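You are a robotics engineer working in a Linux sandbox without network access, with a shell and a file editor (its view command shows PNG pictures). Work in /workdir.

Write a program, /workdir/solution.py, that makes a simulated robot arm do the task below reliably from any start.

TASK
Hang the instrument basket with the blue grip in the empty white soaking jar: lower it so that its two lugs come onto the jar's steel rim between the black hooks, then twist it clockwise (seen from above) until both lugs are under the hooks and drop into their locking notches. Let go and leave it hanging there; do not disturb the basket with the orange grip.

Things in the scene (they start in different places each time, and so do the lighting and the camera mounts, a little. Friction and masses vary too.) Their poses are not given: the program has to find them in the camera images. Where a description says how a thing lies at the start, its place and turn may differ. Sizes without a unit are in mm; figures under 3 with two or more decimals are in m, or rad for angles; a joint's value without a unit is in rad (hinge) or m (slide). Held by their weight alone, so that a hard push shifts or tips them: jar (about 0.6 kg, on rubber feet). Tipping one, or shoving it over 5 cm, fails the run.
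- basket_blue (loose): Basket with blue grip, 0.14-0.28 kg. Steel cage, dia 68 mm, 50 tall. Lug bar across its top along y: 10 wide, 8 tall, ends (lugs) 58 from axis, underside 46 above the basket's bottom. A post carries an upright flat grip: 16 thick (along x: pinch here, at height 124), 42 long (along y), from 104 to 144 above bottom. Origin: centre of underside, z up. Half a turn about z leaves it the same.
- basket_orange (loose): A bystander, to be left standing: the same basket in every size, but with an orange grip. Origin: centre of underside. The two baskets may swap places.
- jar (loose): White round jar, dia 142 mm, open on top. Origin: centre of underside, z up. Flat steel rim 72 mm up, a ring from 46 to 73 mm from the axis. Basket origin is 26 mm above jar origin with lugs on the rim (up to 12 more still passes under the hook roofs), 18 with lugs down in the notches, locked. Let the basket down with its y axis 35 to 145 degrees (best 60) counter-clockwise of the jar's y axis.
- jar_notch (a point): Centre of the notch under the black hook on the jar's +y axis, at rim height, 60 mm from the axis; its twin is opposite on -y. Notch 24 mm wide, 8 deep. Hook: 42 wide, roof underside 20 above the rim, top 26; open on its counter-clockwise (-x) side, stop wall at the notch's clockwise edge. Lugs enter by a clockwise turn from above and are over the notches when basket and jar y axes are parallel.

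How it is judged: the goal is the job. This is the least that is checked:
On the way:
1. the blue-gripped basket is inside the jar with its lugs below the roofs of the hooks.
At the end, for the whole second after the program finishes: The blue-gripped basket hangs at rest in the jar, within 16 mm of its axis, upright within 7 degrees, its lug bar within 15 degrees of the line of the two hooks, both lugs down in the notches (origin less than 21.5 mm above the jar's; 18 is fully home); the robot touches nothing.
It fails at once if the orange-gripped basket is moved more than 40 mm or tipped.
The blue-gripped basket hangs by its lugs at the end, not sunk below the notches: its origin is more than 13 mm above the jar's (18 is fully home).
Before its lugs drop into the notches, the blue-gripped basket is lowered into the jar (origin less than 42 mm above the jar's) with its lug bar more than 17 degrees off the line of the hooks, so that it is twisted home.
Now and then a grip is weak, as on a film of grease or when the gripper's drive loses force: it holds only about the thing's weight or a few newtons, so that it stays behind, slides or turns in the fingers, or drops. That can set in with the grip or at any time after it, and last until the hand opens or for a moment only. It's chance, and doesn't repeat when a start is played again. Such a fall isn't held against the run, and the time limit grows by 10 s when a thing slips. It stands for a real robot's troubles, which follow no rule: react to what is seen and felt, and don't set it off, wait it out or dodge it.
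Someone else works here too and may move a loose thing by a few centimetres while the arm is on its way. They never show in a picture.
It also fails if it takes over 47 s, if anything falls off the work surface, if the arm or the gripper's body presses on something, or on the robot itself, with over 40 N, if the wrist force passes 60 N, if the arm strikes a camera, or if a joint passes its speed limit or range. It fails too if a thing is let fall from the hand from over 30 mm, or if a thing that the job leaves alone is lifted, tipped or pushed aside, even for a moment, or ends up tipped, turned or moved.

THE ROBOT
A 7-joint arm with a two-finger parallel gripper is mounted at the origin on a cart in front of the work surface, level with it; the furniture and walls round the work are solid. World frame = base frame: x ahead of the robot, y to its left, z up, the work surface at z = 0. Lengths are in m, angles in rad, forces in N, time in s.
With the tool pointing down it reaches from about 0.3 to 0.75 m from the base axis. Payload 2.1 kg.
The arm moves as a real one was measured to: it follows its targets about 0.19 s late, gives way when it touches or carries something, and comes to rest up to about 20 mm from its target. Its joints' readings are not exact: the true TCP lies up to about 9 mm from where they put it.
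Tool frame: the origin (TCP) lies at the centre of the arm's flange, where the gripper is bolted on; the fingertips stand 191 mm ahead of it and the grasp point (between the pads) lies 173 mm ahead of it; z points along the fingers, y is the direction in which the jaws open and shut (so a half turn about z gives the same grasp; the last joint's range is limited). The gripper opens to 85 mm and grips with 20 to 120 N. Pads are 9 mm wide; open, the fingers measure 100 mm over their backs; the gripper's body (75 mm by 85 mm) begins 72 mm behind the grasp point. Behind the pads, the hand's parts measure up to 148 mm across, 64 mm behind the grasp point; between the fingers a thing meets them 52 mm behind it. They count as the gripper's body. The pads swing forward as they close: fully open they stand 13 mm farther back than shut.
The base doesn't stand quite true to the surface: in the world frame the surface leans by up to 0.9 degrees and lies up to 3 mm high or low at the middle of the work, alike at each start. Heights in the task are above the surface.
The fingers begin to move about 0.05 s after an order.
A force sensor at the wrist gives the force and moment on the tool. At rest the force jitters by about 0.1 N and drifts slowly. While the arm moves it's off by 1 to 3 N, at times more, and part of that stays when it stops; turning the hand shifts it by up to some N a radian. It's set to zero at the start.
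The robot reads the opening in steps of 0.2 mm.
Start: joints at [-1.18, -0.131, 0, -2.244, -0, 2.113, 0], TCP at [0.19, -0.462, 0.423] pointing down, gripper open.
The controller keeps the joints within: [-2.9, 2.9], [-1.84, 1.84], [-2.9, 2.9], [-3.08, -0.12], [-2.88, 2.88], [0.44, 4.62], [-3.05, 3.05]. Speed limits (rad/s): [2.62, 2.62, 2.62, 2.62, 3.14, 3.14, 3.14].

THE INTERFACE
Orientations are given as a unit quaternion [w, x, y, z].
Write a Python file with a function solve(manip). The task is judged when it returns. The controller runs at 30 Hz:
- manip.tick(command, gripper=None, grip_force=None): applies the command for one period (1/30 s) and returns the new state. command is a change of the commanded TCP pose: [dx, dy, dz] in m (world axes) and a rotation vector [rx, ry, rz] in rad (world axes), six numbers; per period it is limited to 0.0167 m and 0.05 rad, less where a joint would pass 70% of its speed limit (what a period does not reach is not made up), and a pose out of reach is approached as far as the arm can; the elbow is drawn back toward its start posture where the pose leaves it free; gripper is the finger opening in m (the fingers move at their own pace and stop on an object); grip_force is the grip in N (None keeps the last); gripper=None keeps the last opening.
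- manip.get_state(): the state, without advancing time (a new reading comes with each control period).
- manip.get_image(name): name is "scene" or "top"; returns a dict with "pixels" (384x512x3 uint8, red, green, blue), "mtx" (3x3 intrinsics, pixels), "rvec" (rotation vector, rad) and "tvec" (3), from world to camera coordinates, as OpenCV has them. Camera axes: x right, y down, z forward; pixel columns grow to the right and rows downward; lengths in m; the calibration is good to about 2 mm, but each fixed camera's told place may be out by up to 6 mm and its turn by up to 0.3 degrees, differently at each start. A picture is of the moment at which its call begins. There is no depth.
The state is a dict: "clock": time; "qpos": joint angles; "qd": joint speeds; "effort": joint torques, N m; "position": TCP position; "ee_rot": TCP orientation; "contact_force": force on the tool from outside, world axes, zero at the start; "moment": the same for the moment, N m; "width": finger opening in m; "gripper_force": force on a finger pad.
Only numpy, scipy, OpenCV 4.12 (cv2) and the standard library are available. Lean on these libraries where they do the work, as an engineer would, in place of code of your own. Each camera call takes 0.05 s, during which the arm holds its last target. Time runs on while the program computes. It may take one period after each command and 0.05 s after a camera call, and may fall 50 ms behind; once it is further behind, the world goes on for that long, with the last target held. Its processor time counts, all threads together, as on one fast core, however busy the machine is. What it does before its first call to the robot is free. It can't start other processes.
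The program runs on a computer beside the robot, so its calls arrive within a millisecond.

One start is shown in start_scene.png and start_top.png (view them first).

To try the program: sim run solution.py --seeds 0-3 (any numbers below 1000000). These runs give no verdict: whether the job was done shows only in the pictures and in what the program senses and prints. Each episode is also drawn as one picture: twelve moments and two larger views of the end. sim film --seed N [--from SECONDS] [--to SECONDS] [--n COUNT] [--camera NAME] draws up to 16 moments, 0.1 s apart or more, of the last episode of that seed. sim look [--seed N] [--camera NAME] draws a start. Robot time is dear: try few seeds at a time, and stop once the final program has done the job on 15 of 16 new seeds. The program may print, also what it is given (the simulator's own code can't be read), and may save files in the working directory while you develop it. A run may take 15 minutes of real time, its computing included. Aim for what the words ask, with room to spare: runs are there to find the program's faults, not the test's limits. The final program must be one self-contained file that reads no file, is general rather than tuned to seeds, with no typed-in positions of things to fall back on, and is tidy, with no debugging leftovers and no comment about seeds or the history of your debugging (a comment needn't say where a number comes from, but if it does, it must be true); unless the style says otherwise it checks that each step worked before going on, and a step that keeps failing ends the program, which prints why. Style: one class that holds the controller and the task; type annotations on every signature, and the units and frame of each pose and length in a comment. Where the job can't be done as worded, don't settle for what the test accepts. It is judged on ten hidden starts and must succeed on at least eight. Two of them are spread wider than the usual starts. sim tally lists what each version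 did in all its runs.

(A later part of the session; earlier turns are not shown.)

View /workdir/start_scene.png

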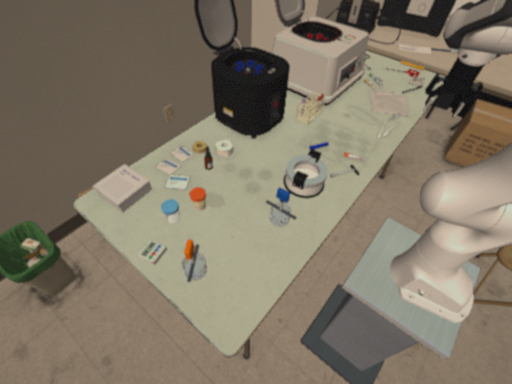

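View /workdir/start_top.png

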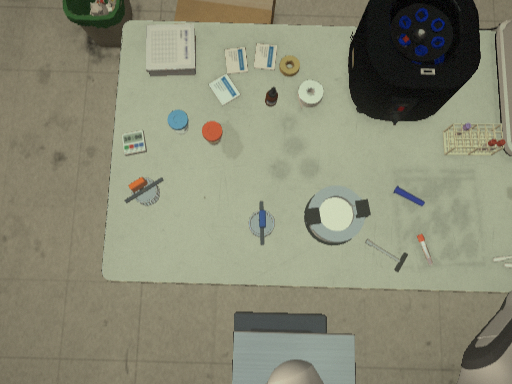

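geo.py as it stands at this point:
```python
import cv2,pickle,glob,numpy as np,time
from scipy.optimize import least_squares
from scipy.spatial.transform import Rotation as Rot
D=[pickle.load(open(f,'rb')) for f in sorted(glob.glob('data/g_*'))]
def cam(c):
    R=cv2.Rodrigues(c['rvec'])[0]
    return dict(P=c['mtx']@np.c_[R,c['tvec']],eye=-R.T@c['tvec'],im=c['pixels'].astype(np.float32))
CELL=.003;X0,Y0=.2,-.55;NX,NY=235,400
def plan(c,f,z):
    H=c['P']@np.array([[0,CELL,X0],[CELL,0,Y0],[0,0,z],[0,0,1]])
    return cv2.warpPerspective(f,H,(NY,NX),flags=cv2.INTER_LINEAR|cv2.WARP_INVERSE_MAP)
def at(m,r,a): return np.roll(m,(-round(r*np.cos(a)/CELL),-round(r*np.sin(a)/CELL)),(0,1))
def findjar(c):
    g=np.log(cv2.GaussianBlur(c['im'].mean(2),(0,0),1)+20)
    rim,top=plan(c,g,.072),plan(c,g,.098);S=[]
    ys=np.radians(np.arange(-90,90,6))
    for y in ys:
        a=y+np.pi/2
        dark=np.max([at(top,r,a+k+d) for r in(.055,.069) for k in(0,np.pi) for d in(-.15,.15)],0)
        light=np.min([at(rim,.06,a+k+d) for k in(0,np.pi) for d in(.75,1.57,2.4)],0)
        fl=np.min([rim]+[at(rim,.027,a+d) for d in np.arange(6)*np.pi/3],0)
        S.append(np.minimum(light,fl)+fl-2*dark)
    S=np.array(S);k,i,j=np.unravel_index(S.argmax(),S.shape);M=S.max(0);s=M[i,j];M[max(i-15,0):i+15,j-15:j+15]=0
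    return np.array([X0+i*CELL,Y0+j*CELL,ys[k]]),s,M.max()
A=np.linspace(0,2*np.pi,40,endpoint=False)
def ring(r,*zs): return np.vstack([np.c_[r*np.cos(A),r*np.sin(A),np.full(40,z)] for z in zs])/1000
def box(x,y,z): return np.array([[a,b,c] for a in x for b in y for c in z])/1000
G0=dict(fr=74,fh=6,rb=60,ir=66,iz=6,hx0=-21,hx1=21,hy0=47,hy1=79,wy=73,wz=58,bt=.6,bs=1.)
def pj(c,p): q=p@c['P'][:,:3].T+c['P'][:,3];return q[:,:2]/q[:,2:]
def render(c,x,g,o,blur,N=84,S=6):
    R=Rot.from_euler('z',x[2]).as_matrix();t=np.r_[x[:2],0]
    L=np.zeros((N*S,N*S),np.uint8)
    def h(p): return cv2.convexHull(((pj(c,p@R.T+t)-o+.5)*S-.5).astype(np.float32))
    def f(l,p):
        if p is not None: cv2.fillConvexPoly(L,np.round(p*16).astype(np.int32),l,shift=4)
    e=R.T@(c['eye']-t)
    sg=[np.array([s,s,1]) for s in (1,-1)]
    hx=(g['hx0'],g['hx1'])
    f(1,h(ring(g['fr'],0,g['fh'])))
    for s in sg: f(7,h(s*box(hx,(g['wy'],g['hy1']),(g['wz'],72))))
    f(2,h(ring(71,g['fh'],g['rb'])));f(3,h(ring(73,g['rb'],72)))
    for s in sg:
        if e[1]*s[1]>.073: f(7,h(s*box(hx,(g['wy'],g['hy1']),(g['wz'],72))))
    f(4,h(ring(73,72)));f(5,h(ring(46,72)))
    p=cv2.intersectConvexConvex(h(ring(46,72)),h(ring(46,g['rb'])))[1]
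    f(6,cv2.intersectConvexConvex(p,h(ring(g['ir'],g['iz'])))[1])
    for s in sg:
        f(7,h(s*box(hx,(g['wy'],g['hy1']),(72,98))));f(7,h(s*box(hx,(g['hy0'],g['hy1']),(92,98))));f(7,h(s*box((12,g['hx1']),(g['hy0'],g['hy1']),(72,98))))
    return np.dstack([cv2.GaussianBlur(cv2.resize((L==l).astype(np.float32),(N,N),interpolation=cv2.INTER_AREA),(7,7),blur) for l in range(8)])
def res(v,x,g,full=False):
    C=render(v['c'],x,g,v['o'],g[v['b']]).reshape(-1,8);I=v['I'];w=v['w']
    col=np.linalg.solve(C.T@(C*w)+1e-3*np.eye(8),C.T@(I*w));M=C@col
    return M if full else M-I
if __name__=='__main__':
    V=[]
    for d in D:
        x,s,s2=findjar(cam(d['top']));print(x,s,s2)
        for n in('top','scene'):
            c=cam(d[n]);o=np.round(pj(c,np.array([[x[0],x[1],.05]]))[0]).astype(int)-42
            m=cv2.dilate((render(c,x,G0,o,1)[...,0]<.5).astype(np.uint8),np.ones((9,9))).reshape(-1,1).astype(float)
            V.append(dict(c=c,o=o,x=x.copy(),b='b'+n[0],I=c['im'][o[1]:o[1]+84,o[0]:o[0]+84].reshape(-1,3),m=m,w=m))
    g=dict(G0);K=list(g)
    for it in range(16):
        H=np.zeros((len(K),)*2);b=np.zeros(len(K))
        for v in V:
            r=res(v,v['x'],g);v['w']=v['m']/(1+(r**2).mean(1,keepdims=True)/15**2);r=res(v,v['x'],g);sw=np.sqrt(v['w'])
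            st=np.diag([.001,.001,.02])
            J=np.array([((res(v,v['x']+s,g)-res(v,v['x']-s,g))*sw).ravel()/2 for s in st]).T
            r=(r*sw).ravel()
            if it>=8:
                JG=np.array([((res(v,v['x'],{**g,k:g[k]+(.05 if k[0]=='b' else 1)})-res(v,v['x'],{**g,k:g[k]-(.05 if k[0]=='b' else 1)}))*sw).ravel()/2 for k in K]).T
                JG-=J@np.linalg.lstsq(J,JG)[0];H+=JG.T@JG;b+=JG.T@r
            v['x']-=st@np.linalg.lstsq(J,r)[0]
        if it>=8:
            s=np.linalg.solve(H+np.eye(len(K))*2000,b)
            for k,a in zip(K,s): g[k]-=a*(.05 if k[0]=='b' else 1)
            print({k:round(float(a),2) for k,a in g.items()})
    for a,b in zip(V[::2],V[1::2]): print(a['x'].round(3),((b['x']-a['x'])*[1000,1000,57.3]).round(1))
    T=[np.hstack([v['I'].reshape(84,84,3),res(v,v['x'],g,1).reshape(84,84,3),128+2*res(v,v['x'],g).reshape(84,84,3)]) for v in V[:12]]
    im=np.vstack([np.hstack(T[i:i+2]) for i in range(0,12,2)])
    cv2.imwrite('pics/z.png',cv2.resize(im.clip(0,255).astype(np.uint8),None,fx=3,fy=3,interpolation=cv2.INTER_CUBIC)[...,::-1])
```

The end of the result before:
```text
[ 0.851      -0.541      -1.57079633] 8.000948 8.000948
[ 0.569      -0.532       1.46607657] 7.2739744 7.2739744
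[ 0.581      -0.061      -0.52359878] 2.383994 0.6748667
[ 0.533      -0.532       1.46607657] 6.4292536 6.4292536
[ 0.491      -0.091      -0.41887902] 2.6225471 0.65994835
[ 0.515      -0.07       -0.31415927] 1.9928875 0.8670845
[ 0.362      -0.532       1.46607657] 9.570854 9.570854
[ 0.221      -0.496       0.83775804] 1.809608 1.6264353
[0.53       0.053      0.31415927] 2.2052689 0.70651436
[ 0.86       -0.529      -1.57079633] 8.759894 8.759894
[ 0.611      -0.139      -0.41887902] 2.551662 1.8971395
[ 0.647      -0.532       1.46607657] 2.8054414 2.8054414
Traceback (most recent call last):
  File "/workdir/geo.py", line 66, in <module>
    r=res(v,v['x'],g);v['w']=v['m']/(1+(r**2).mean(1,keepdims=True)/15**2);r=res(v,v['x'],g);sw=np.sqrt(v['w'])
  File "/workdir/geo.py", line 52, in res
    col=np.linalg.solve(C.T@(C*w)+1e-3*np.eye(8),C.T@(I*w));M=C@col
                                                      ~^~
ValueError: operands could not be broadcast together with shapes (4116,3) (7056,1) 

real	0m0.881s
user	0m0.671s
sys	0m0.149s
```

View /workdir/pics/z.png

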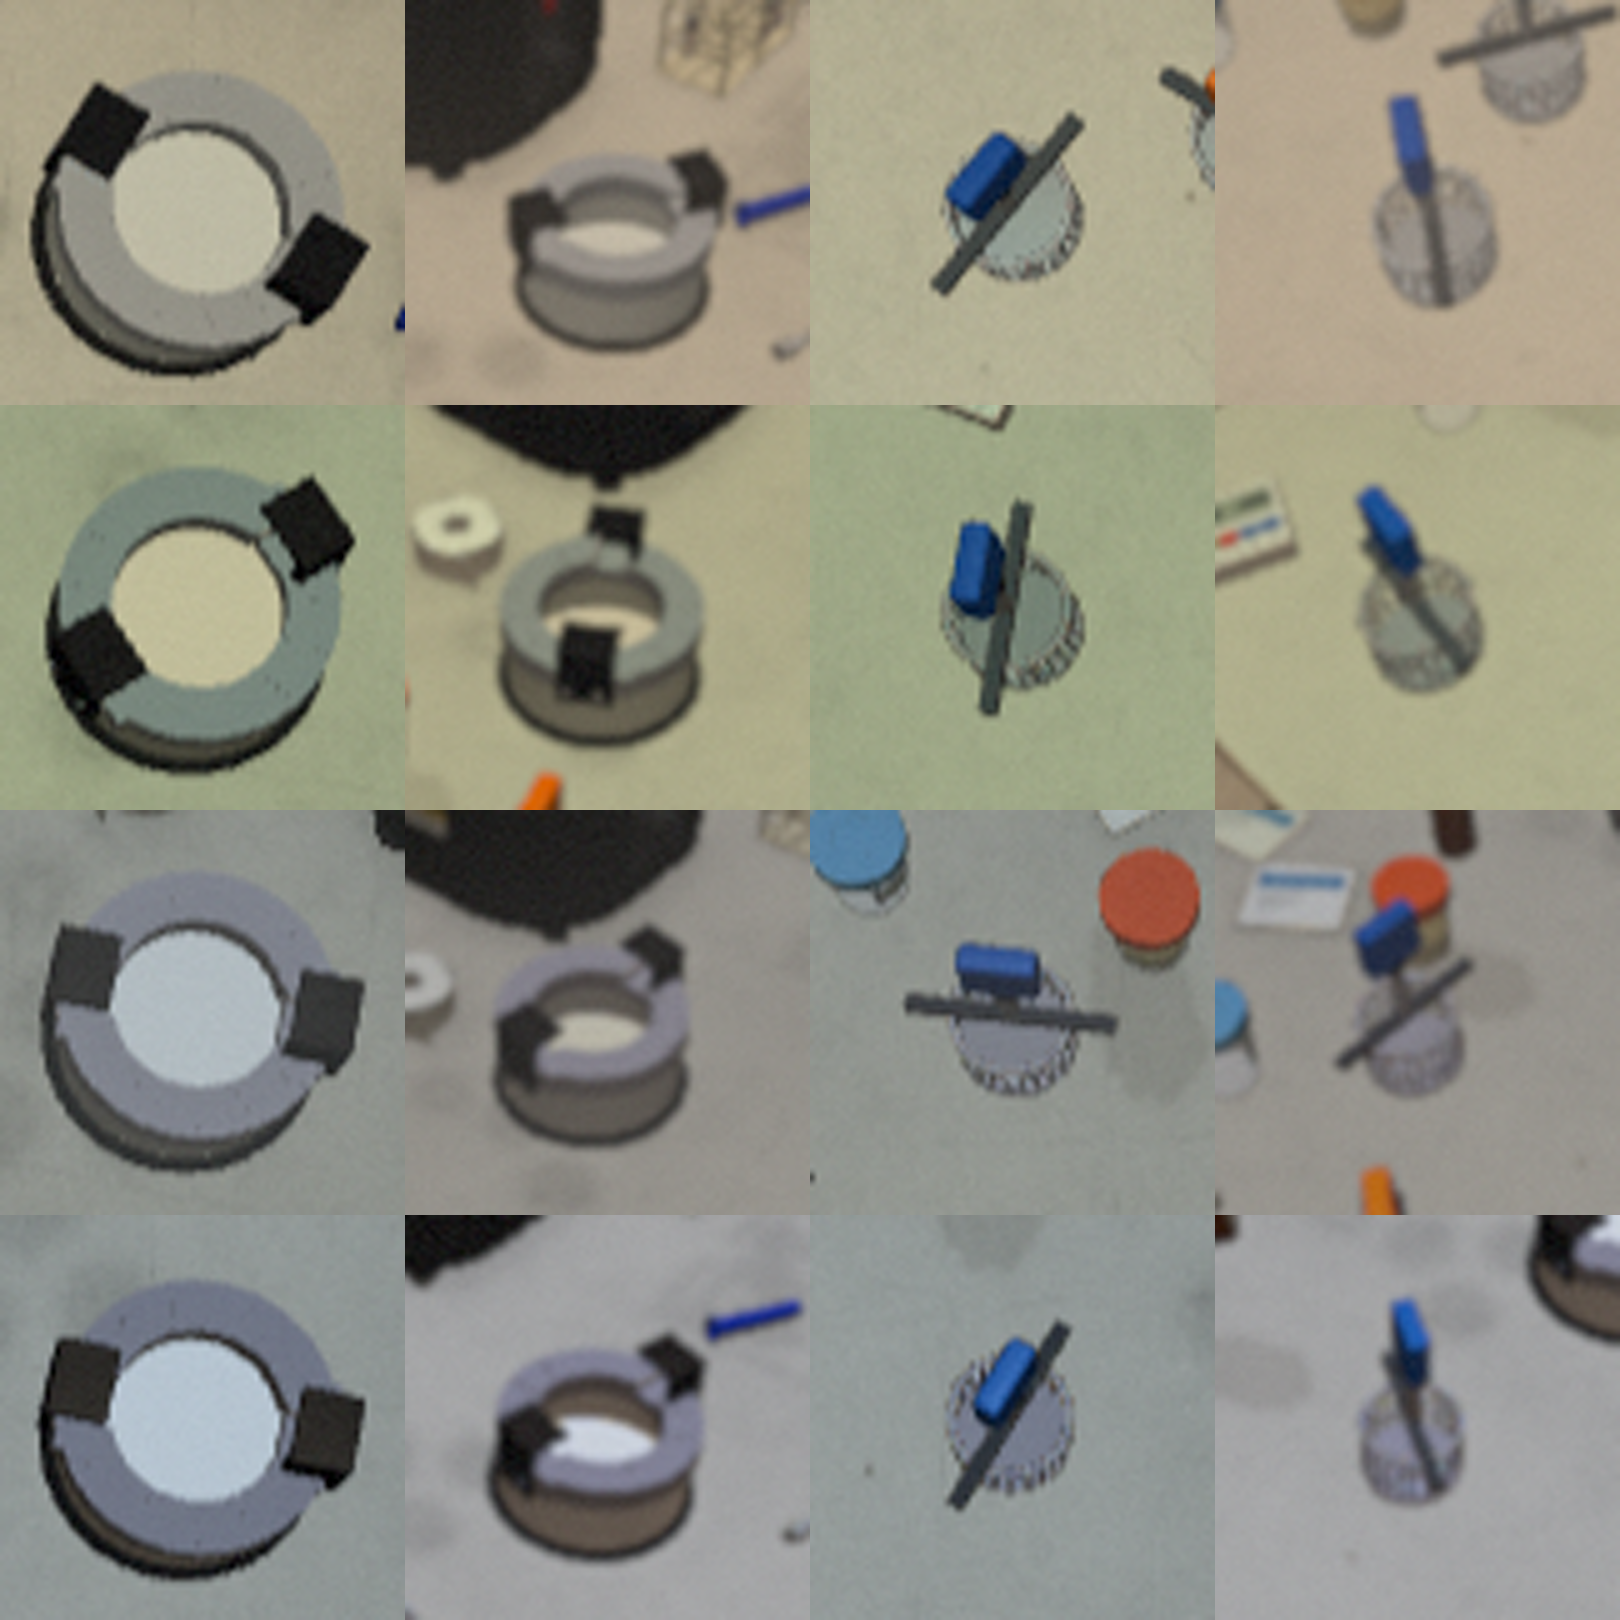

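```bash
cd /workdir; sed -i 's/flags=cv2.INTER_LINEAR|cv2.WARP_INVERSE_MAP)/flags=cv2.INTER_LINEAR|cv2.WARP_INVERSE_MAP,borderValue=float(np.median(f)))/; s/S=np.array(S);k/S=np.array(S);S[:,:25]=0;S[:,-25:]=0;S[:,:,:25]=0;S[:,:,-25:]=0;k/' geo.py; time OMP_NUM_THREADS=1 python3 geo.py
```

View /workdir/pics/z.png

```text
[ 0.584      -0.151      -0.52359878] 2.6848097 1.0188017
[0.626      0.002      0.52359878] 2.544407 2.5038185
[ 0.581      -0.061      -0.52359878] 2.383994 0.6748667
[ 0.551 -0.034  0.   ] 2.0336657 0.56320286
[ 0.491      -0.091      -0.41887902] 2.6225471 0.65994835
[ 0.515      -0.07       -0.31415927] 1.9928875 0.6855898
[ 0.521       0.092      -0.41887902] 1.9657488 0.5391445
[ 0.641      -0.061      -0.20943951] 1.6264353 1.3539515
[0.53       0.053      0.31415927] 2.2052689 0.70651436
[0.488      0.005      0.31415927] 1.974062 0.36031532
[ 0.611      -0.139      -0.41887902] 2.551662 1.8971395
[ 0.437      -0.097      -0.62831853] 2.772171 0.4676609
{'fr': 75.51, 'fh': 7.85, 'rb': 56.81, 'ir': 65.59, 'iz': 8.65, 'hx0': -21.02, 'hx1': 19.72, 'hy0': 47.75, 'hy1': 79.64, 'wy': 73.84, 'wz': 55.56, 'bt': 0.58, 'bs': 0.88}
{'fr': 76.12, 'fh': 8.93, 'rb': 54.7, 'ir': 65.63, 'iz': 9.03, 'hx0': -21.12, 'hx1': 19.03, 'hy0': 48.12, 'hy1': 79.98, 'wy': 74.08, 'wz': 54.14, 'bt': 0.54, 'bs': 0.81}
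{'fr': 76.35, 'fh': 9.38, 'rb': 53.78, 'ir': 65.56, 'iz': 9.13, 'hx0': -21.21, 'hx1': 18.74, 'hy0': 48.29, 'hy1': 80.12, 'wy': 74.35, 'wz': 53.36, 'bt': 0.51, 'bs': 0.79}
{'fr': 76.46, 'fh': 9.38, 'rb': 53.33, 'ir': 65.59, 'iz': 9.1, 'hx0': -21.3, 'hx1': 18.61, 'hy0': 48.38, 'hy1': 80.21, 'wy': 74.46, 'wz': 53.04, 'bt': 0.49, 'bs': 0.79}
{'fr': 76.5, 'fh': 9.43, 'rb': 53.06, 'ir': 65.52, 'iz': 9.17, 'hx0': -21.4, 'hx1': 18.48, 'hy0': 48.4, 'hy1': 80.26, 'wy': 74.47, 'wz': 52.9, 'bt': 0.48, 'bs': 0.79}
{'fr': 76.53, 'fh': 9.36, 'rb': 52.91, 'ir': 65.43, 'iz': 9.25, 'hx0': -21.4, 'hx1': 18.46, 'hy0': 48.41, 'hy1': 80.29, 'wy': 74.49, 'wz': 52.74, 'bt': 0.48, 'bs': 0.79}
{'fr': 76.54, 'fh': 9.43, 'rb': 52.82, 'ir': 65.32, 'iz': 9.36, 'hx0': -21.47, 'hx1': 18.4, 'hy0': 48.41, 'hy1': 80.31, 'wy': 74.48, 'wz': 52.67, 'bt': 0.47, 'bs': 0.79}
{'fr': 76.55, 'fh': 9.38, 'rb': 52.8, 'ir': 65.2, 'iz': 9.47, 'hx0': -21.5, 'hx1': 18.37, 'hy0': 48.4, 'hy1': 80.31, 'wy': 74.46, 'wz': 52.67, 'bt': 0.47, 'bs': 0.79}
[ 0.585 -0.151 -0.596] [-11.1   3.   -0.4]
[0.627 0.002 0.527] [ 5.  -1.6  0.6]
[ 0.587 -0.064 -0.519] [ 4.2 -4.3 -0.1]
[ 0.553 -0.035  0.087] [ 2.   6.9 -0.1]
[ 0.492 -0.092 -0.504] [-9.4 11.5  0.2]
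[ 0.515 -0.07  -0.276] [ 4.9 -0.4  0.3]
[ 0.524  0.092 -0.336] [-3.2  2.3 -0.8]
[ 0.642 -0.061 -0.161] [7.4 4.2 0.1]
[0.533 0.053 0.334] [ 3.6 -1.3 -0.1]
[0.491 0.004 0.32 ] [-9.4  4.9  0.4]
[ 0.611 -0.139 -0.438] [-0.4  1.9 -0.3]
[ 0.437 -0.098 -0.575] [ 4.1  0.9 -0.7]

real	0m14.981s
user	0m14.828s
sys	0m0.148s
```

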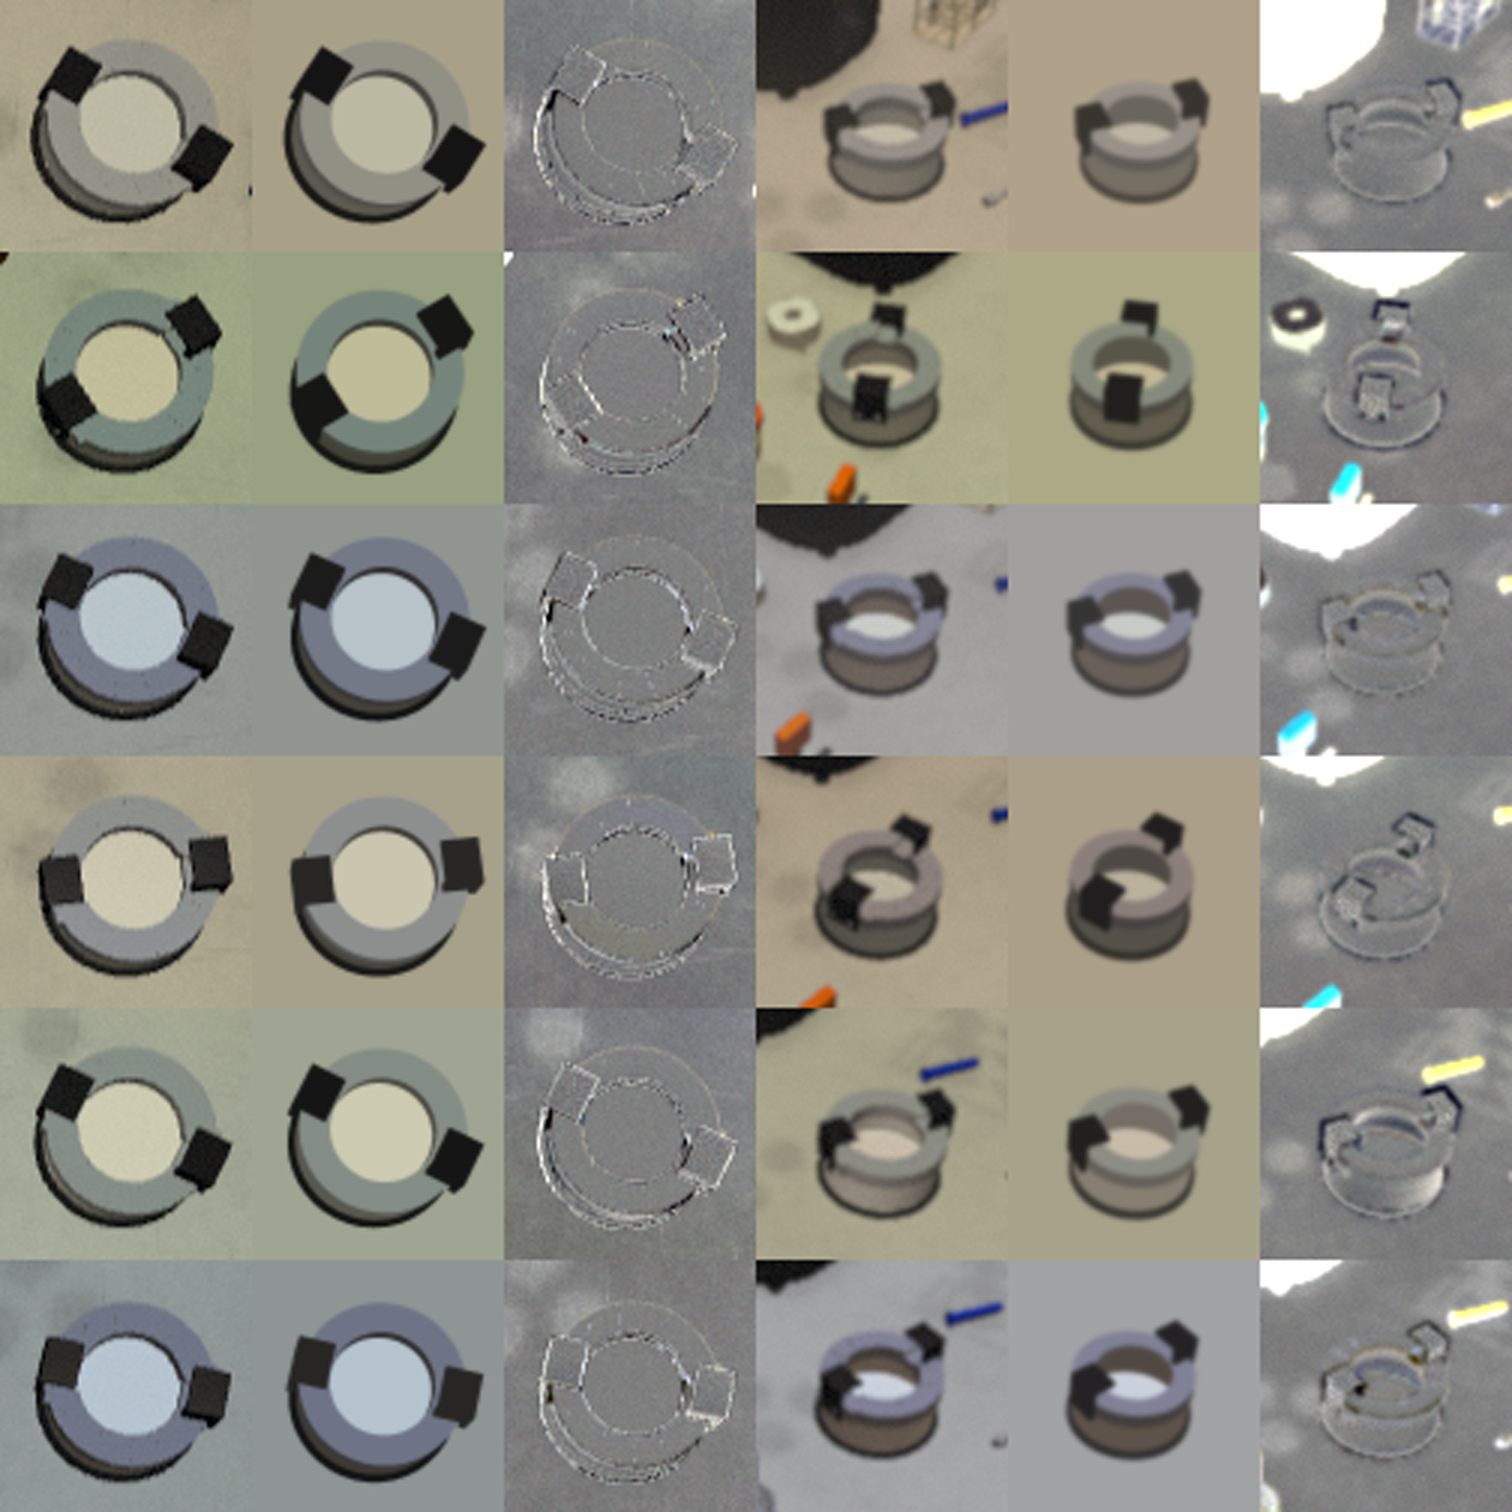

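```bash
cd /workdir; cat > vis.py <<'E'
"""Hang the blue-gripped basket in the soaking jar and twist it into its bayonet lock.

Jar and basket are located by fitting drawn models of them to both cameras' pictures. The held
basket is lined up with the jar in those same pictures, so that the errors of the cameras and of
the arm cancel; the heights of the rim and of the notches are found by touch.

Conventions: lengths in m, angles in rad, forces in N and times in s, unless marked otherwise.
A Pose is a 4x4 matrix, in the world (base) frame unless its comment names another frame.
A Twist is a small move of a pose: a shift (m) and a rotation vector (rad), both in world axes.
"""
from typing import Any, Callable, Optional

import cv2
import numpy as np
from scipy.spatial.transform import Rotation

Array = np.ndarray
Pose = np.ndarray
Twist = np.ndarray
View = dict[str, Any]  # one picture with its camera: see make_view
Window = tuple[slice, slice]  # rows and columns of a picture, px
# Patches in drawing order: a paint, and the point clouds whose outlines overlap in the patch.
Model = list[tuple[int, list[Array]]]

MM = 0.001
DEG = np.pi / 180
UP = np.array([0.0, 0.0, 1.0])

# Basket: heights above its underside, m.
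BAR_TOP = 0.054
GRIP_CENTRE = 0.124
GRIP_THICKNESS = 0.016
# Jar: heights above its underside, m.
RIM_TOP = 0.072
HOOK_TOP = 0.098

# Plan view in which things are searched for: corner (world x, y) and cell in m, size in cells.
PLAN_CORNER = np.array([0.15, -0.55])
PLAN_CELL = 0.003
PLAN_SIZE = (250, 420)

LENS_BLUR = {"top": 0.55, "scene": 0.85}  # px
SUPERSAMPLE = 4
PAINTS = 8  # paint 0 is the background
MESH = 7  # the paint of the see-through cage
OPACITY = np.array([0, 1, 1, 1, 1, 1, 1, 0.35], np.float32)
OUTLIER = 18.0  # grey levels: a pixel that differs from the model by this much counts half
PIXEL_NOISE = 30.0  # grey levels; generous, since neighbouring pixels err together


# ---------------------------------------------------------------- geometry

def make_pose(position: Array, yaw: float = 0.0) -> Pose:
    """Upright pose at position (m), turned by yaw (rad) about z."""
    return moved(np.eye(4), np.r_[position, yaw * UP])


def moved(pose: Pose, twist: Twist) -> Pose:
    """The pose shifted, and turned about its own origin."""
    result = pose.copy()
    result[:3, :3] = cv2.Rodrigues(twist[3:])[0] @ pose[:3, :3]
    result[:3, 3] += twist[:3]
    return result


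def raised(pose: Pose, height: float) -> Pose:
    """The pose shifted by height (m) along world z."""
    return make_pose(height * UP) @ pose


def twist_between(start: Pose, end: Pose) -> Twist:
    """The twist that moves start onto end."""
    turn = Rotation.from_matrix(end[:3, :3] @ start[:3, :3].T)
    return np.r_[end[:3, 3] - start[:3, 3], turn.as_rotvec()]


def yaw_of(pose: Pose) -> float:
    """Heading of the pose's x axis about world z, rad."""
    return float(np.arctan2(pose[1, 0], pose[0, 0]))


def tilt_of(pose: Pose) -> float:
    """Angle between the pose's z axis and world z, rad."""
    return float(np.arccos(np.clip(pose[2, 2], -1, 1)))


def fold(angle: float) -> float:
    """The angle (rad) less whole half turns, within +-pi/2: basket, jar and hand all repeat so."""
    return (angle + np.pi / 2) % np.pi - np.pi / 2


def transform(pose: Pose, points: Array) -> Array:
    """Points (m) from the pose's own frame to its parent frame."""
    return points @ pose[:3, :3].T + pose[:3, 3]


def box(xs: tuple, ys: tuple, zs: tuple) -> Array:
    """Corners (m) of a box given in mm."""
    return np.array([[x, y, z] for x in xs for y in ys for z in zs]) * MM


def discs(radius: float, *heights: float) -> Array:
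    """Points (m) on circles about the z axis given in mm."""
    angles = np.linspace(0, 2 * np.pi, 32, endpoint=False)
    return np.array([[radius * np.cos(a), radius * np.sin(a), z]
                     for a in angles for z in heights]) * MM


def twins(paint: int, points: Array) -> Model:
    """A patch and its copy half a turn about z."""
    return [(paint, [points]), (paint, [points * [-1, -1, 1]])]


# The models, each in its thing's own frame, sizes in mm.
HOOKS: Model = [
    *twins(1, box((-22, 19), (74, 80), (72, 98))),  # outer wall
    *twins(1, box((-22, 19), (48, 80), (92, 98))),  # roof
    *twins(1, box((12, 19), (48, 80), (72, 98))),  # stop wall
]
JAR: Model = [
    (1, [discs(76, 0, 9)]),  # foot
    (2, [discs(71, 9, 56)]),  # wall
    (3, [discs(73, 56, 72)]),  # side of the rim
    *twins(1, box((-22, 19), (74, 80), (53, 72))),  # hook's root
    (4, [discs(73, 72)]),  # rim
    (5, [discs(46, 72)]),  # inner wall
    (6, [discs(46, 72), discs(46, 56), discs(65, 9)]),  # floor, seen through the mouth
    *HOOKS,
]
BASKET: Model = [
    (MESH, [discs(34, 0, 50)]),  # cage
    (1, [discs(32, 2)]),  # floor
    (2, [box((-5, 5), (-58, 58), (46, 54))]),  # lug bar
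    (2, [discs(5, 54, 104)]),  # post
    (3, [box((-7.5, 7.5), (-20.5, 20.5), (105, 143))]),  # grip
    (4, [box((-6, 6), (-19, 19), (144,))]),  # top of the grip
]


# ---------------------------------------------------------------- vision

def make_view(name: str, image: dict[str, Array]) -> View:
    """A camera's picture with its 3x4 projection from the world frame (m) to px."""
    extrinsics = np.c_[cv2.Rodrigues(np.asarray(image["rvec"], float))[0], np.ravel(image["tvec"])]
    pixels = np.asarray(image["pixels"], np.float32)
    return {"name": name, "pixels": pixels, "projection": image["mtx"] @ extrinsics,
            "backdrop": pixels,  # what lies behind the thing that is looked for
            "clear": np.ones(pixels.shape[:2], bool)}  # where nothing stands before it


def project(view: View, points: Array) -> Array:
    """World points (m) to pixel columns and rows."""
    rays = transform(view["projection"], points)
    return rays[:, :2] / rays[:, 2:]


def clouds_of(model: Model, pose: Pose) -> list[Array]:
    """The model's solids as point clouds in the world frame, m."""
    return [transform(pose, clouds[0]) for _, clouds in model]


def silhouette(view: View, clouds: list[Array], margin: int) -> Array:
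    """Mask of the pixels within margin (px) of the convex solids (world frame, m)."""
    mask = np.zeros(view["clear"].shape, np.uint8)
    for cloud in clouds:
        cv2.fillConvexPoly(mask, cv2.convexHull(np.rint(project(view, cloud)).astype(np.int32)), 1)
    return cv2.dilate(mask, cv2.getStructuringElement(cv2.MORPH_ELLIPSE, (2 * margin + 1,) * 2)) > 0


def window_round(view: View, model: Model, pose: Pose, margin: int) -> Window:
    """The part of the picture that holds the model and margin (px) around it."""
    points = project(view, np.vstack(clouds_of(model, pose)))[:, ::-1]
    size = np.array(view["clear"].shape)
    low = np.clip(points.min(0).astype(int) - margin, 0, size - 8)
    high = np.clip(points.max(0).astype(int) + margin + 2, low + 8, size)
    return slice(low[0], high[0]), slice(low[1], high[1])


def draw(view: View, model: Model, pose: Pose, window: Window) -> Array:
    """How much of each pixel of the window each paint covers: rows x columns x PAINTS."""
    rows, columns = window
    size = np.array([rows.stop - rows.start, columns.stop - columns.start])
    corner = np.array([columns.start, rows.start]) - 0.5
    paints = np.zeros(size * SUPERSAMPLE, np.uint8)
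    for paint, clouds in model:
        spots = [(project(view, transform(pose, c)) - corner) * SUPERSAMPLE - 0.5 for c in clouds]
        patch, *others = [cv2.convexHull(s.astype(np.float32)) for s in spots]
        while others and patch is not None:
            patch = cv2.intersectConvexConvex(patch, others.pop())[1]
        if patch is not None:
            cv2.fillConvexPoly(paints, np.rint(patch * 16).astype(np.int32), paint, shift=4)
    cover = np.zeros((*size, PAINTS), np.float32)
    for paint in {paint for paint, _ in model}:
        share = cv2.resize(cv2.inRange(paints, paint, paint), size[::-1], interpolation=cv2.INTER_AREA)
        cover[..., paint] = share * (OPACITY[paint] / 255)
    return cv2.GaussianBlur(cover, (5, 5), LENS_BLUR[view["name"]])


def compose(cover: Array, colours: Array, backdrop: Array) -> Array:
    """The picture of a drawn model before a backdrop."""
    return cover @ colours + (1 - cover @ np.ones((PAINTS, 1), np.float32)) * backdrop


def mismatch(difference: Array) -> Array:
    """Colour differences as a cost per pixel, from 0 (same) to 1 (unlike)."""
    square = np.einsum("...c,...c->...", difference, difference) / 3
    return square / (square + OUTLIER ** 2)


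def read_colours(view: View, model: Model, pose: Pose) -> Array:
    """The colours of the model's paints (PAINTS x 3) that explain the picture best."""
    window = window_round(view, model, pose, 2)
    clear = view["clear"][window]
    cover = draw(view, model, pose, window)[clear]
    own = view["pixels"][window][clear] - (1 - cover.sum(1)[:, None]) * view["backdrop"][window][clear]
    return np.linalg.lstsq(cover, own, rcond=None)[0].clip(0, 255)


def search(views: list[View], model: Model, guess: Pose, reach: float, turns: Array) -> Pose:
    """The best match among level shifts of up to reach (m) and the turns (rad) of the guess."""
    steps = np.arange(-reach, reach + MM, 2.5 * MM)
    shifts = np.stack(np.meshgrid(steps, steps, [0.0]), -1).reshape(-1, 3)
    costs = np.zeros((len(turns), len(shifts)))
    for view in views:
        hops = np.rint(project(view, guess[:3, 3] + shifts) - project(view, guess[None, :3, 3]))
        pad = int(np.abs(hops).max())
        columns, rows = (hops.astype(int) + pad).T
        window = window_round(view, model, guess, pad + 8)
        pixels, clear = view["pixels"][window], view["clear"][window]
        bare = mismatch(pixels - view["backdrop"][window])
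        gains = {paint: np.pad((mismatch(pixels - view["colours"][paint]) - bare) * clear, pad)
                 for paint in {paint for paint, _ in model} - {MESH}}
        for cost, turn in zip(costs, turns):
            cover = draw(view, model, moved(guess, np.r_[0, 0, 0, turn * UP]), window)
            for paint, gain in gains.items():
                cost += cv2.matchTemplate(gain, cover[..., paint], cv2.TM_CCORR)[rows, columns]
    turn, shift = np.unravel_index(costs.argmin(), costs.shape)
    return moved(guess, np.r_[shifts[shift], turns[turn] * UP])


def refine(views: list[View], model: Model, guess: Pose, prior: Array,
           start: Optional[Pose] = None, rounds: int = 2) -> tuple[Pose, Array]:
    """Robust Gauss-Newton fit of the model to the pictures, begun at start or else at the guess.

    prior is the covariance of the twist from the guess to the truth. Returns the pose and the
    same covariance for it.
    """
    probes = np.array([1.5 * MM] * 3 + [1.5 * DEG] * 3)
    pose = guess if start is None else start
    stiffness = information = np.linalg.inv(prior)
    windows = [window_round(view, model, pose, 6) for view in views]

    def picture(view: View, window: Window, at: Pose) -> Array:
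        return compose(draw(view, model, at, window), view["colours"], view["backdrop"][window])

    for _ in range(rounds):
        slopes = [np.array([(picture(view, window, moved(pose, probe))
                             - picture(view, window, moved(pose, -probe))).ravel()
                            for probe in np.diag(probes)]) / (2 * probes[:, None])
                  for view, window in zip(views, windows)]
        for _ in range(4):
            information, pull = stiffness.copy(), stiffness @ twist_between(pose, guess)
            for view, window, slope in zip(views, windows, slopes):
                difference = view["pixels"][window] - picture(view, window, pose)
                weight = (1 - mismatch(difference)) * view["clear"][window] / PIXEL_NOISE ** 2
                weighted = slope * weight.repeat(3)
                information += weighted @ slope.T
                pull += weighted @ difference.ravel()
            pose = moved(pose, np.linalg.solve(information, pull))
    return pose, np.linalg.inv(information)


def support(views: list[View], model: Model, pose: Pose) -> float:
    """Of the pixels in which the model stands out from the backdrop, the share that show it."""
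    telling = showing = 0
    for view in views:
        window = window_round(view, model, pose, 2)
        pixels, backdrop = view["pixels"][window], view["backdrop"][window]
        drawn = compose(draw(view, model, pose, window), view["colours"], backdrop)
        tells = (mismatch(drawn - backdrop) > 0.65) & view["clear"][window]
        shows = mismatch(pixels - drawn) < np.minimum(mismatch(pixels - backdrop), 0.6)
        telling += tells.sum()
        showing += (tells & shows).sum()
    return showing / max(telling, 40)


def spread(level: float, height: float, tilt: float, yaw: float) -> Array:
    """Covariance of a twist from its standard deviations, in mm and degrees."""
    return np.diag(np.r_[np.array([level, level, height]) * MM, np.array([tilt, tilt, yaw]) * DEG] ** 2)


def plan_view(view: View, feature: Array, height: float) -> Array:
    """A one-channel picture mapped onto the level plane at height (m); rows run along world x."""
    cell_to_world = np.array([[0, PLAN_CELL, PLAN_CORNER[0]], [PLAN_CELL, 0, PLAN_CORNER[1]],
                              [0, 0, height], [0, 0, 1]])
    return cv2.warpPerspective(feature, view["projection"] @ cell_to_world, PLAN_SIZE[::-1],
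                               flags=cv2.INTER_LINEAR | cv2.WARP_INVERSE_MAP,
                               borderValue=float(feature.mean()))


def sample(plan: Array, yaw: float, spots: list[tuple[float, float]]) -> Array:
    """For a thing in each cell, the plan at its spots (own x, y in mm) and their half-turn twins."""
    cells = np.array(spots) @ make_pose(0 * UP, yaw)[:2, :2].T * MM / PLAN_CELL
    return np.array([np.roll(plan, cell, (0, 1)) for cell in np.rint(np.r_[cells, -cells]).astype(int)])


def brightness(view: View) -> Array:
    """Logarithm of the smoothed grey level, so that contrasts do not depend on the lighting."""
    return np.log(cv2.GaussianBlur(cv2.cvtColor(view["pixels"], cv2.COLOR_RGB2GRAY), (0, 0), 0.8) + 20)


def tint(view: View, colour: str) -> Array:
    """How strongly each pixel is "blue" or "orange": 0 for grey, up to about 1."""
    red, green, blue = cv2.split(view["pixels"])
    if colour == "blue":
        return (blue - np.maximum(red, green)) / (blue + 20)
    return np.minimum(red - green, 2 * (green - blue)) / (red + 20)


def peaks(score: Callable[[float], Array], count: int) -> list[Pose]:
    """Poses on the work surface at the highest separate peaks of a plan's score for each yaw."""
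    yaws = np.arange(-90, 90, 7.5) * DEG
    scores = np.array([score(yaw) for yaw in yaws])
    best = scores.max(0)
    poses = []
    for _ in range(count):
        column, row = cv2.minMaxLoc(best)[3]
        place = PLAN_CORNER + PLAN_CELL * np.array([row, column])
        poses.append(make_pose(np.r_[place, 0], yaws[scores[:, row, column].argmax()]))
        cv2.circle(best, (column, row), 12, float(best.min()), -1)
    return poses


def detect_jar(views: list[View]) -> Pose:
    """Rough pose of the empty jar: two dark hooks on an even ring round a bright floor."""
    top, scene = views
    rim, roofs = (plan_view(top, brightness(top), height) for height in (RIM_TOP, HOOK_TOP))
    side = plan_view(scene, cv2.erode(brightness(scene), np.ones((7, 7))), HOOK_TOP - 10 * MM)

    def score(yaw: float) -> Array:
        hooks = sample(roofs, yaw, [(-9, 56), (9, 56), (-9, 70), (9, 70)]).max(0)
        ring = sample(rim, yaw, [(42, 42), (55, 23), (60, 0), (55, -23), (42, -42)])
        floor = sample(rim, yaw, [(0, 8), (27, 0), (13, 23), (-13, 23)])
        uneven = np.ptp(ring, axis=0) + np.ptp(floor, axis=0)
        return ring.min(0) + 2 * floor.min(0) - 2 * hooks - sample(side, yaw, [(0, 64)]).max(0) - uneven

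    return peaks(score, 1)[0]


def detect_basket(views: list[View], colour: str) -> Pose:
    """Rough pose of a standing basket: a grip of that colour in both pictures, over a dark bar."""
    top, scene = views
    grip = np.minimum(
        plan_view(top, cv2.blur(tint(top, colour), (5, 5)), GRIP_CENTRE + 10 * MM),
        plan_view(scene, cv2.dilate(tint(scene, colour), np.ones((9, 9))), GRIP_CENTRE))
    bars = plan_view(top, brightness(top), BAR_TOP)

    def score(yaw: float) -> Array:
        beside = sample(bars, yaw, [(13, 46), (-13, 46), (13, 54), (-13, 54), (0, 66)]).mean(0)
        along = sample(bars, yaw, [(0, 30), (0, 42), (0, 53)]).mean(0)
        return np.clip(grip, 0, 0.25) * (beside - along)

    return peaks(score, 1)[0]


def erased(view: View, mask: Array) -> Array:
    """The picture with the masked pixels painted over in the median colour around them."""
    around = cv2.dilate(mask.astype(np.uint8), np.ones((9, 9))) > mask
    return np.where(mask[..., None], np.median(view["pixels"][around], axis=0), view["backdrop"])
E
cat > t1.py <<'E'
from vis import *
import pickle,glob,time
cv2.setNumThreads(1)
D=[pickle.load(open(f,'rb')) for f in sorted(glob.glob('data/g_*'))]
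T=[];O=[]
def first(v,model,g):
    # pick the start that the picture explains best
    w=window_round(v,model,g,8);best=None
    cover=draw(v,model,g,w);px=v['pixels'][w];bd=v['backdrop'][w]
    c=[]
    S=[np.array([a,b,0,0,0,0])*MM for a in range(-18,19,6) for b in range(-18,19,6)] if v['name']=='scene' else [np.zeros(6)]
    for s in S:
        p=moved(g,s);col=read_colours(v,model,p)
        c.append(mismatch((px-compose(draw(v,model,p,w),col,bd))/2).sum())
    p=moved(g,S[np.argmin(c)])
    for _ in range(2):
        v['colours']=read_colours(v,model,p)
        p,C=refine([v],model,p,spread(20,.01,.01,20),rounds=1)
    v['colours']=read_colours(v,model,p)
    return p,C
for d in D:
    V=[make_view(n,d[n]) for n in('top','scene')]
    t=time.process_time()
    G=[detect_jar(V),detect_basket(V,'blue'),detect_basket(V,'orange')];t1=time.process_time()
    row=[]
    for m,g in zip((JAR,BASKET,BASKET),G):
        P=[];su=[]
        for v in V:
            v['backdrop']=erased(v,silhouette(v,clouds_of(m,g),7))
            p,C=first(v,m,g);P.append(p);su.append(support([v],m,p))
            c=project(v,p[None,:3,3]+[0,0,.06])[0].astype(int);w=(slice(c[1]-36,c[1]+36),slice(c[0]-36,c[0]+36))
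            if m is BASKET: row+=[v['pixels'][w],compose(draw(v,m,p,w),v['colours'],v['backdrop'][w])]
        O.append(np.r_[P[0][:2,3],twist_between(*P)[:2]])
        print(P[0][:2,3].round(3),(twist_between(g,P[0])[[0,1,5]]*[1e3,1e3,57]).round(1),(twist_between(*P)[[0,1,5]]*[1e3,1e3,57]).round(1),np.round(su,2),(np.diag(C)[[0,1,5]]**.5*[1e3,1e3,57]).round(2))
    print('t',t1-t,time.process_time()-t1);T.append(np.hstack(row))
O=np.array(O);print(O.reshape(-1,3,4).mean(0))
cv2.imwrite('pics/z.png',cv2.resize(np.vstack(T[2:10]).clip(0,255).astype(np.uint8),None,fx=3,fy=3,interpolation=cv2.INTER_CUBIC)[...,::-1])
E
OMP_NUM_THREADS=1 python3 t1.py
```

View /workdir/pics/z.png

```text
[ 0.584 -0.151] [-0.6  0.1 -4. ] [-10.6   2.6  -0.9] [0.89 0.97] [0.17 0.18 0.31]
[0.496 0.344] [ 0.8 -0.2 -0.6] [-8.9 -2.6  0.1] [0.83 0.98] [0.31 0.25 0.37]
[0.533 0.215] [ 2.4  3.  -3.4] [-9.2 -1.4 -0.5] [0.86 0.97] [0.2  0.23 0.39]
t 0.139713464 0.24413009399999996
[0.627 0.003] [2.8 3.6 0.1] [ 5.5 -1.7  0.6] [0.96 0.92] [0.14 0.15 0.17]
[0.595 0.4  ] [ 0.9  2.  -0.7] [ 6.1 -6.4 -1.6] [0.84 0.95] [0.3  0.15 0.32]
[0.502 0.21 ] [ 1.4 -1.8  1.6] [ 5.3 -3.7  2. ] [0.9  0.92] [0.23 0.29 0.4 ]
t 0.08818821399999999 0.23465214
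[ 0.587 -0.064] [ 1.7 -3.3  0.3] [ 4.8 -4.5 -0.2] [0.94 0.99] [0.15 0.16 0.28]
[0.536 0.399] [ 2.4  1.  -4.3] [ 1.9 -4.3  0.5] [0.89 0.96] [0.18 0.17 0.32]
[0.514 0.187] [ 0.8 -0.9 -2.6] [ 2.2 -4.4  0.9] [0.89 0.95] [0.19 0.3  0.38]
t 0.08436179200000005 0.24080988300000006
[ 0.552 -0.035] [ 0.1 -4.3  4.6] [2.8 6.7 0.1] [0.91 0.95] [0.13 0.15 0.19]
[0.461 0.45 ] [-0.5  1.4  0.5] [2.1 4.1 0.9] [0.84 0.9 ] [0.18 0.18 0.25]
[0.45  0.198] [-0.5  0.5 -2.8] [1.3 6.  1.5] [0.89 0.89] [0.18 0.29 0.34]
t 0.08316928200000007 0.23908449199999993
[ 0.492 -0.092] [-0.4 -0.8  1.1] [-9.  11.4 -0.1] [0.92 0.86] [0.14 0.14 0.23]
[0.578 0.404] [ 1.7 -0.3  3.8] [-9.8  3.6  0.6] [0.78 0.86] [0.19 0.22 0.3 ]
[0.533 0.2  ] [2.1 2.6 0.8] [-10.3   6.9  -0.2] [0.86 0.89] [0.21 0.26 0.39]
t 0.08236473200000005 0.2418552829999998
[ 0.514 -0.07 ] [4.2 0.4 5.6] [ 5.9 -0.9  0.9] [0.94 0.95] [0.13 0.14 0.21]
[0.522 0.171] [ 2.8 -1.5 -2.5] [ 2.2  0.6 -1.2] [0.86 0.92] [0.3  0.27 0.38]
[0.49  0.416] [ 1.  -0.1 -0.9] [ 1.6 -0.7  0.5] [0.86 0.88] [0.15 0.15 0.27]
t 0.08202698100000005 0.2390596519999999
[0.524 0.092] [ 1.7 -2.7  2.9] [-2.4  2.3 -0.8] [0.94 0.95] [0.12 0.12 0.23]
[0.459 0.359] [0.4 0.  1.9] [-0.8  1.4 -0.9] [0.86 0.93] [0.25 0.14 0.28]
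[0.485 0.237] [ 2.2  1.2 -4. ] [-2.4  1.   0.3] [0.91 0.92] [0.19 0.21 0.36]
t 0.08616169299999976 0.2522762470000002
[ 0.641 -0.061] [ 2.  -2.8  5.7] [8. 4. 0.] [0.96 0.98] [0.18 0.19 0.26]
[0.646 0.258] [ 1.3 -1.6 -3.1] [8.7 0.9 0.1] [0.91 0.91] [0.22 0.27 0.43]
[0.508 0.398] [ 1.1  0.  -2.7] [8.5 2.3 0.5] [0.83 0.97] [0.32 0.25 0.36]
t 0.08253220100000025 0.23387407999999965
[0.532 0.053] [1.3 2.9 4.1] [ 4.2 -1.1 -0.1] [0.9  0.99] [0.12 0.13 0.16]
[0.432 0.291] [ 0.4  0.8 -1.1] [ 3.4 -1.7 -0.5] [0.77 0.92] [0.27 0.17 0.3 ]
[0.48  0.395] [-0.1  0.4 -3. ] [ 4.6 -2.4 -0.4] [0.82 0.9 ] [0.15 0.19 0.3 ]
t 0.08627235300000002 0.24333702399999968
[0.491 0.004] [ 1.8 -0.6 -4.1] [-8.7  4.8  0.3] [0.91 0.92] [0.11 0.13 0.14]
[0.504 0.237] [ 0.3  1.  -1.7] [-9.3  1.4 -0. ] [0.87 0.89] [0.17 0.2  0.35]
[0.439 0.368] [ 1.4 -0.4 -4.8] [-8.9 -0.  -0.1] [0.85 0.92] [0.15 0.16 0.26]
t 0.08161181100000015 0.24929216600000004
[ 0.611 -0.138] [ 1.8 -2.3  4.7] [ 0.1  1.7 -0.5] [0.93 0.98] [0.18 0.19 0.31]
[0.421 0.409] [ 0.8 -0.6  2. ] [ 1.1 -0.4  0.3] [0.93 0.97] [0.16 0.21 0.28]
[0.535 0.173] [ 0.7  0.1 -2.3] [0.1 0.2 0.2] [0.91 0.97] [0.21 0.3  0.42]
t 0.08653283399999978 0.23436696
[ 0.437 -0.098] [-3.9 -1.2 -3. ] [ 4.2  0.9 -0.6] [0.87 0.9 ] [0.15 0.16 0.25]
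[0.476 0.102] [ 1.6  1.3 -0.2] [3.3 0.7 0.1] [0.87 0.86] [0.24 0.32 0.48]
[0.531 0.419] [ 0.1  0.4 -1.8] [ 4.2 -1.5 -0.4] [0.76 0.9 ] [0.17 0.24 0.32]
t 0.08209415100000017 0.24188638299999976
[[ 5.49282138e-01 -4.64155640e-02  4.16693068e-04  2.18543699e-03]
 [ 5.10581642e-01  3.18776684e-01  2.22698205e-06 -2.21849601e-04]
 [ 5.00038924e-01  2.84676194e-01 -2.45163827e-04  2.02836010e-04]]
```

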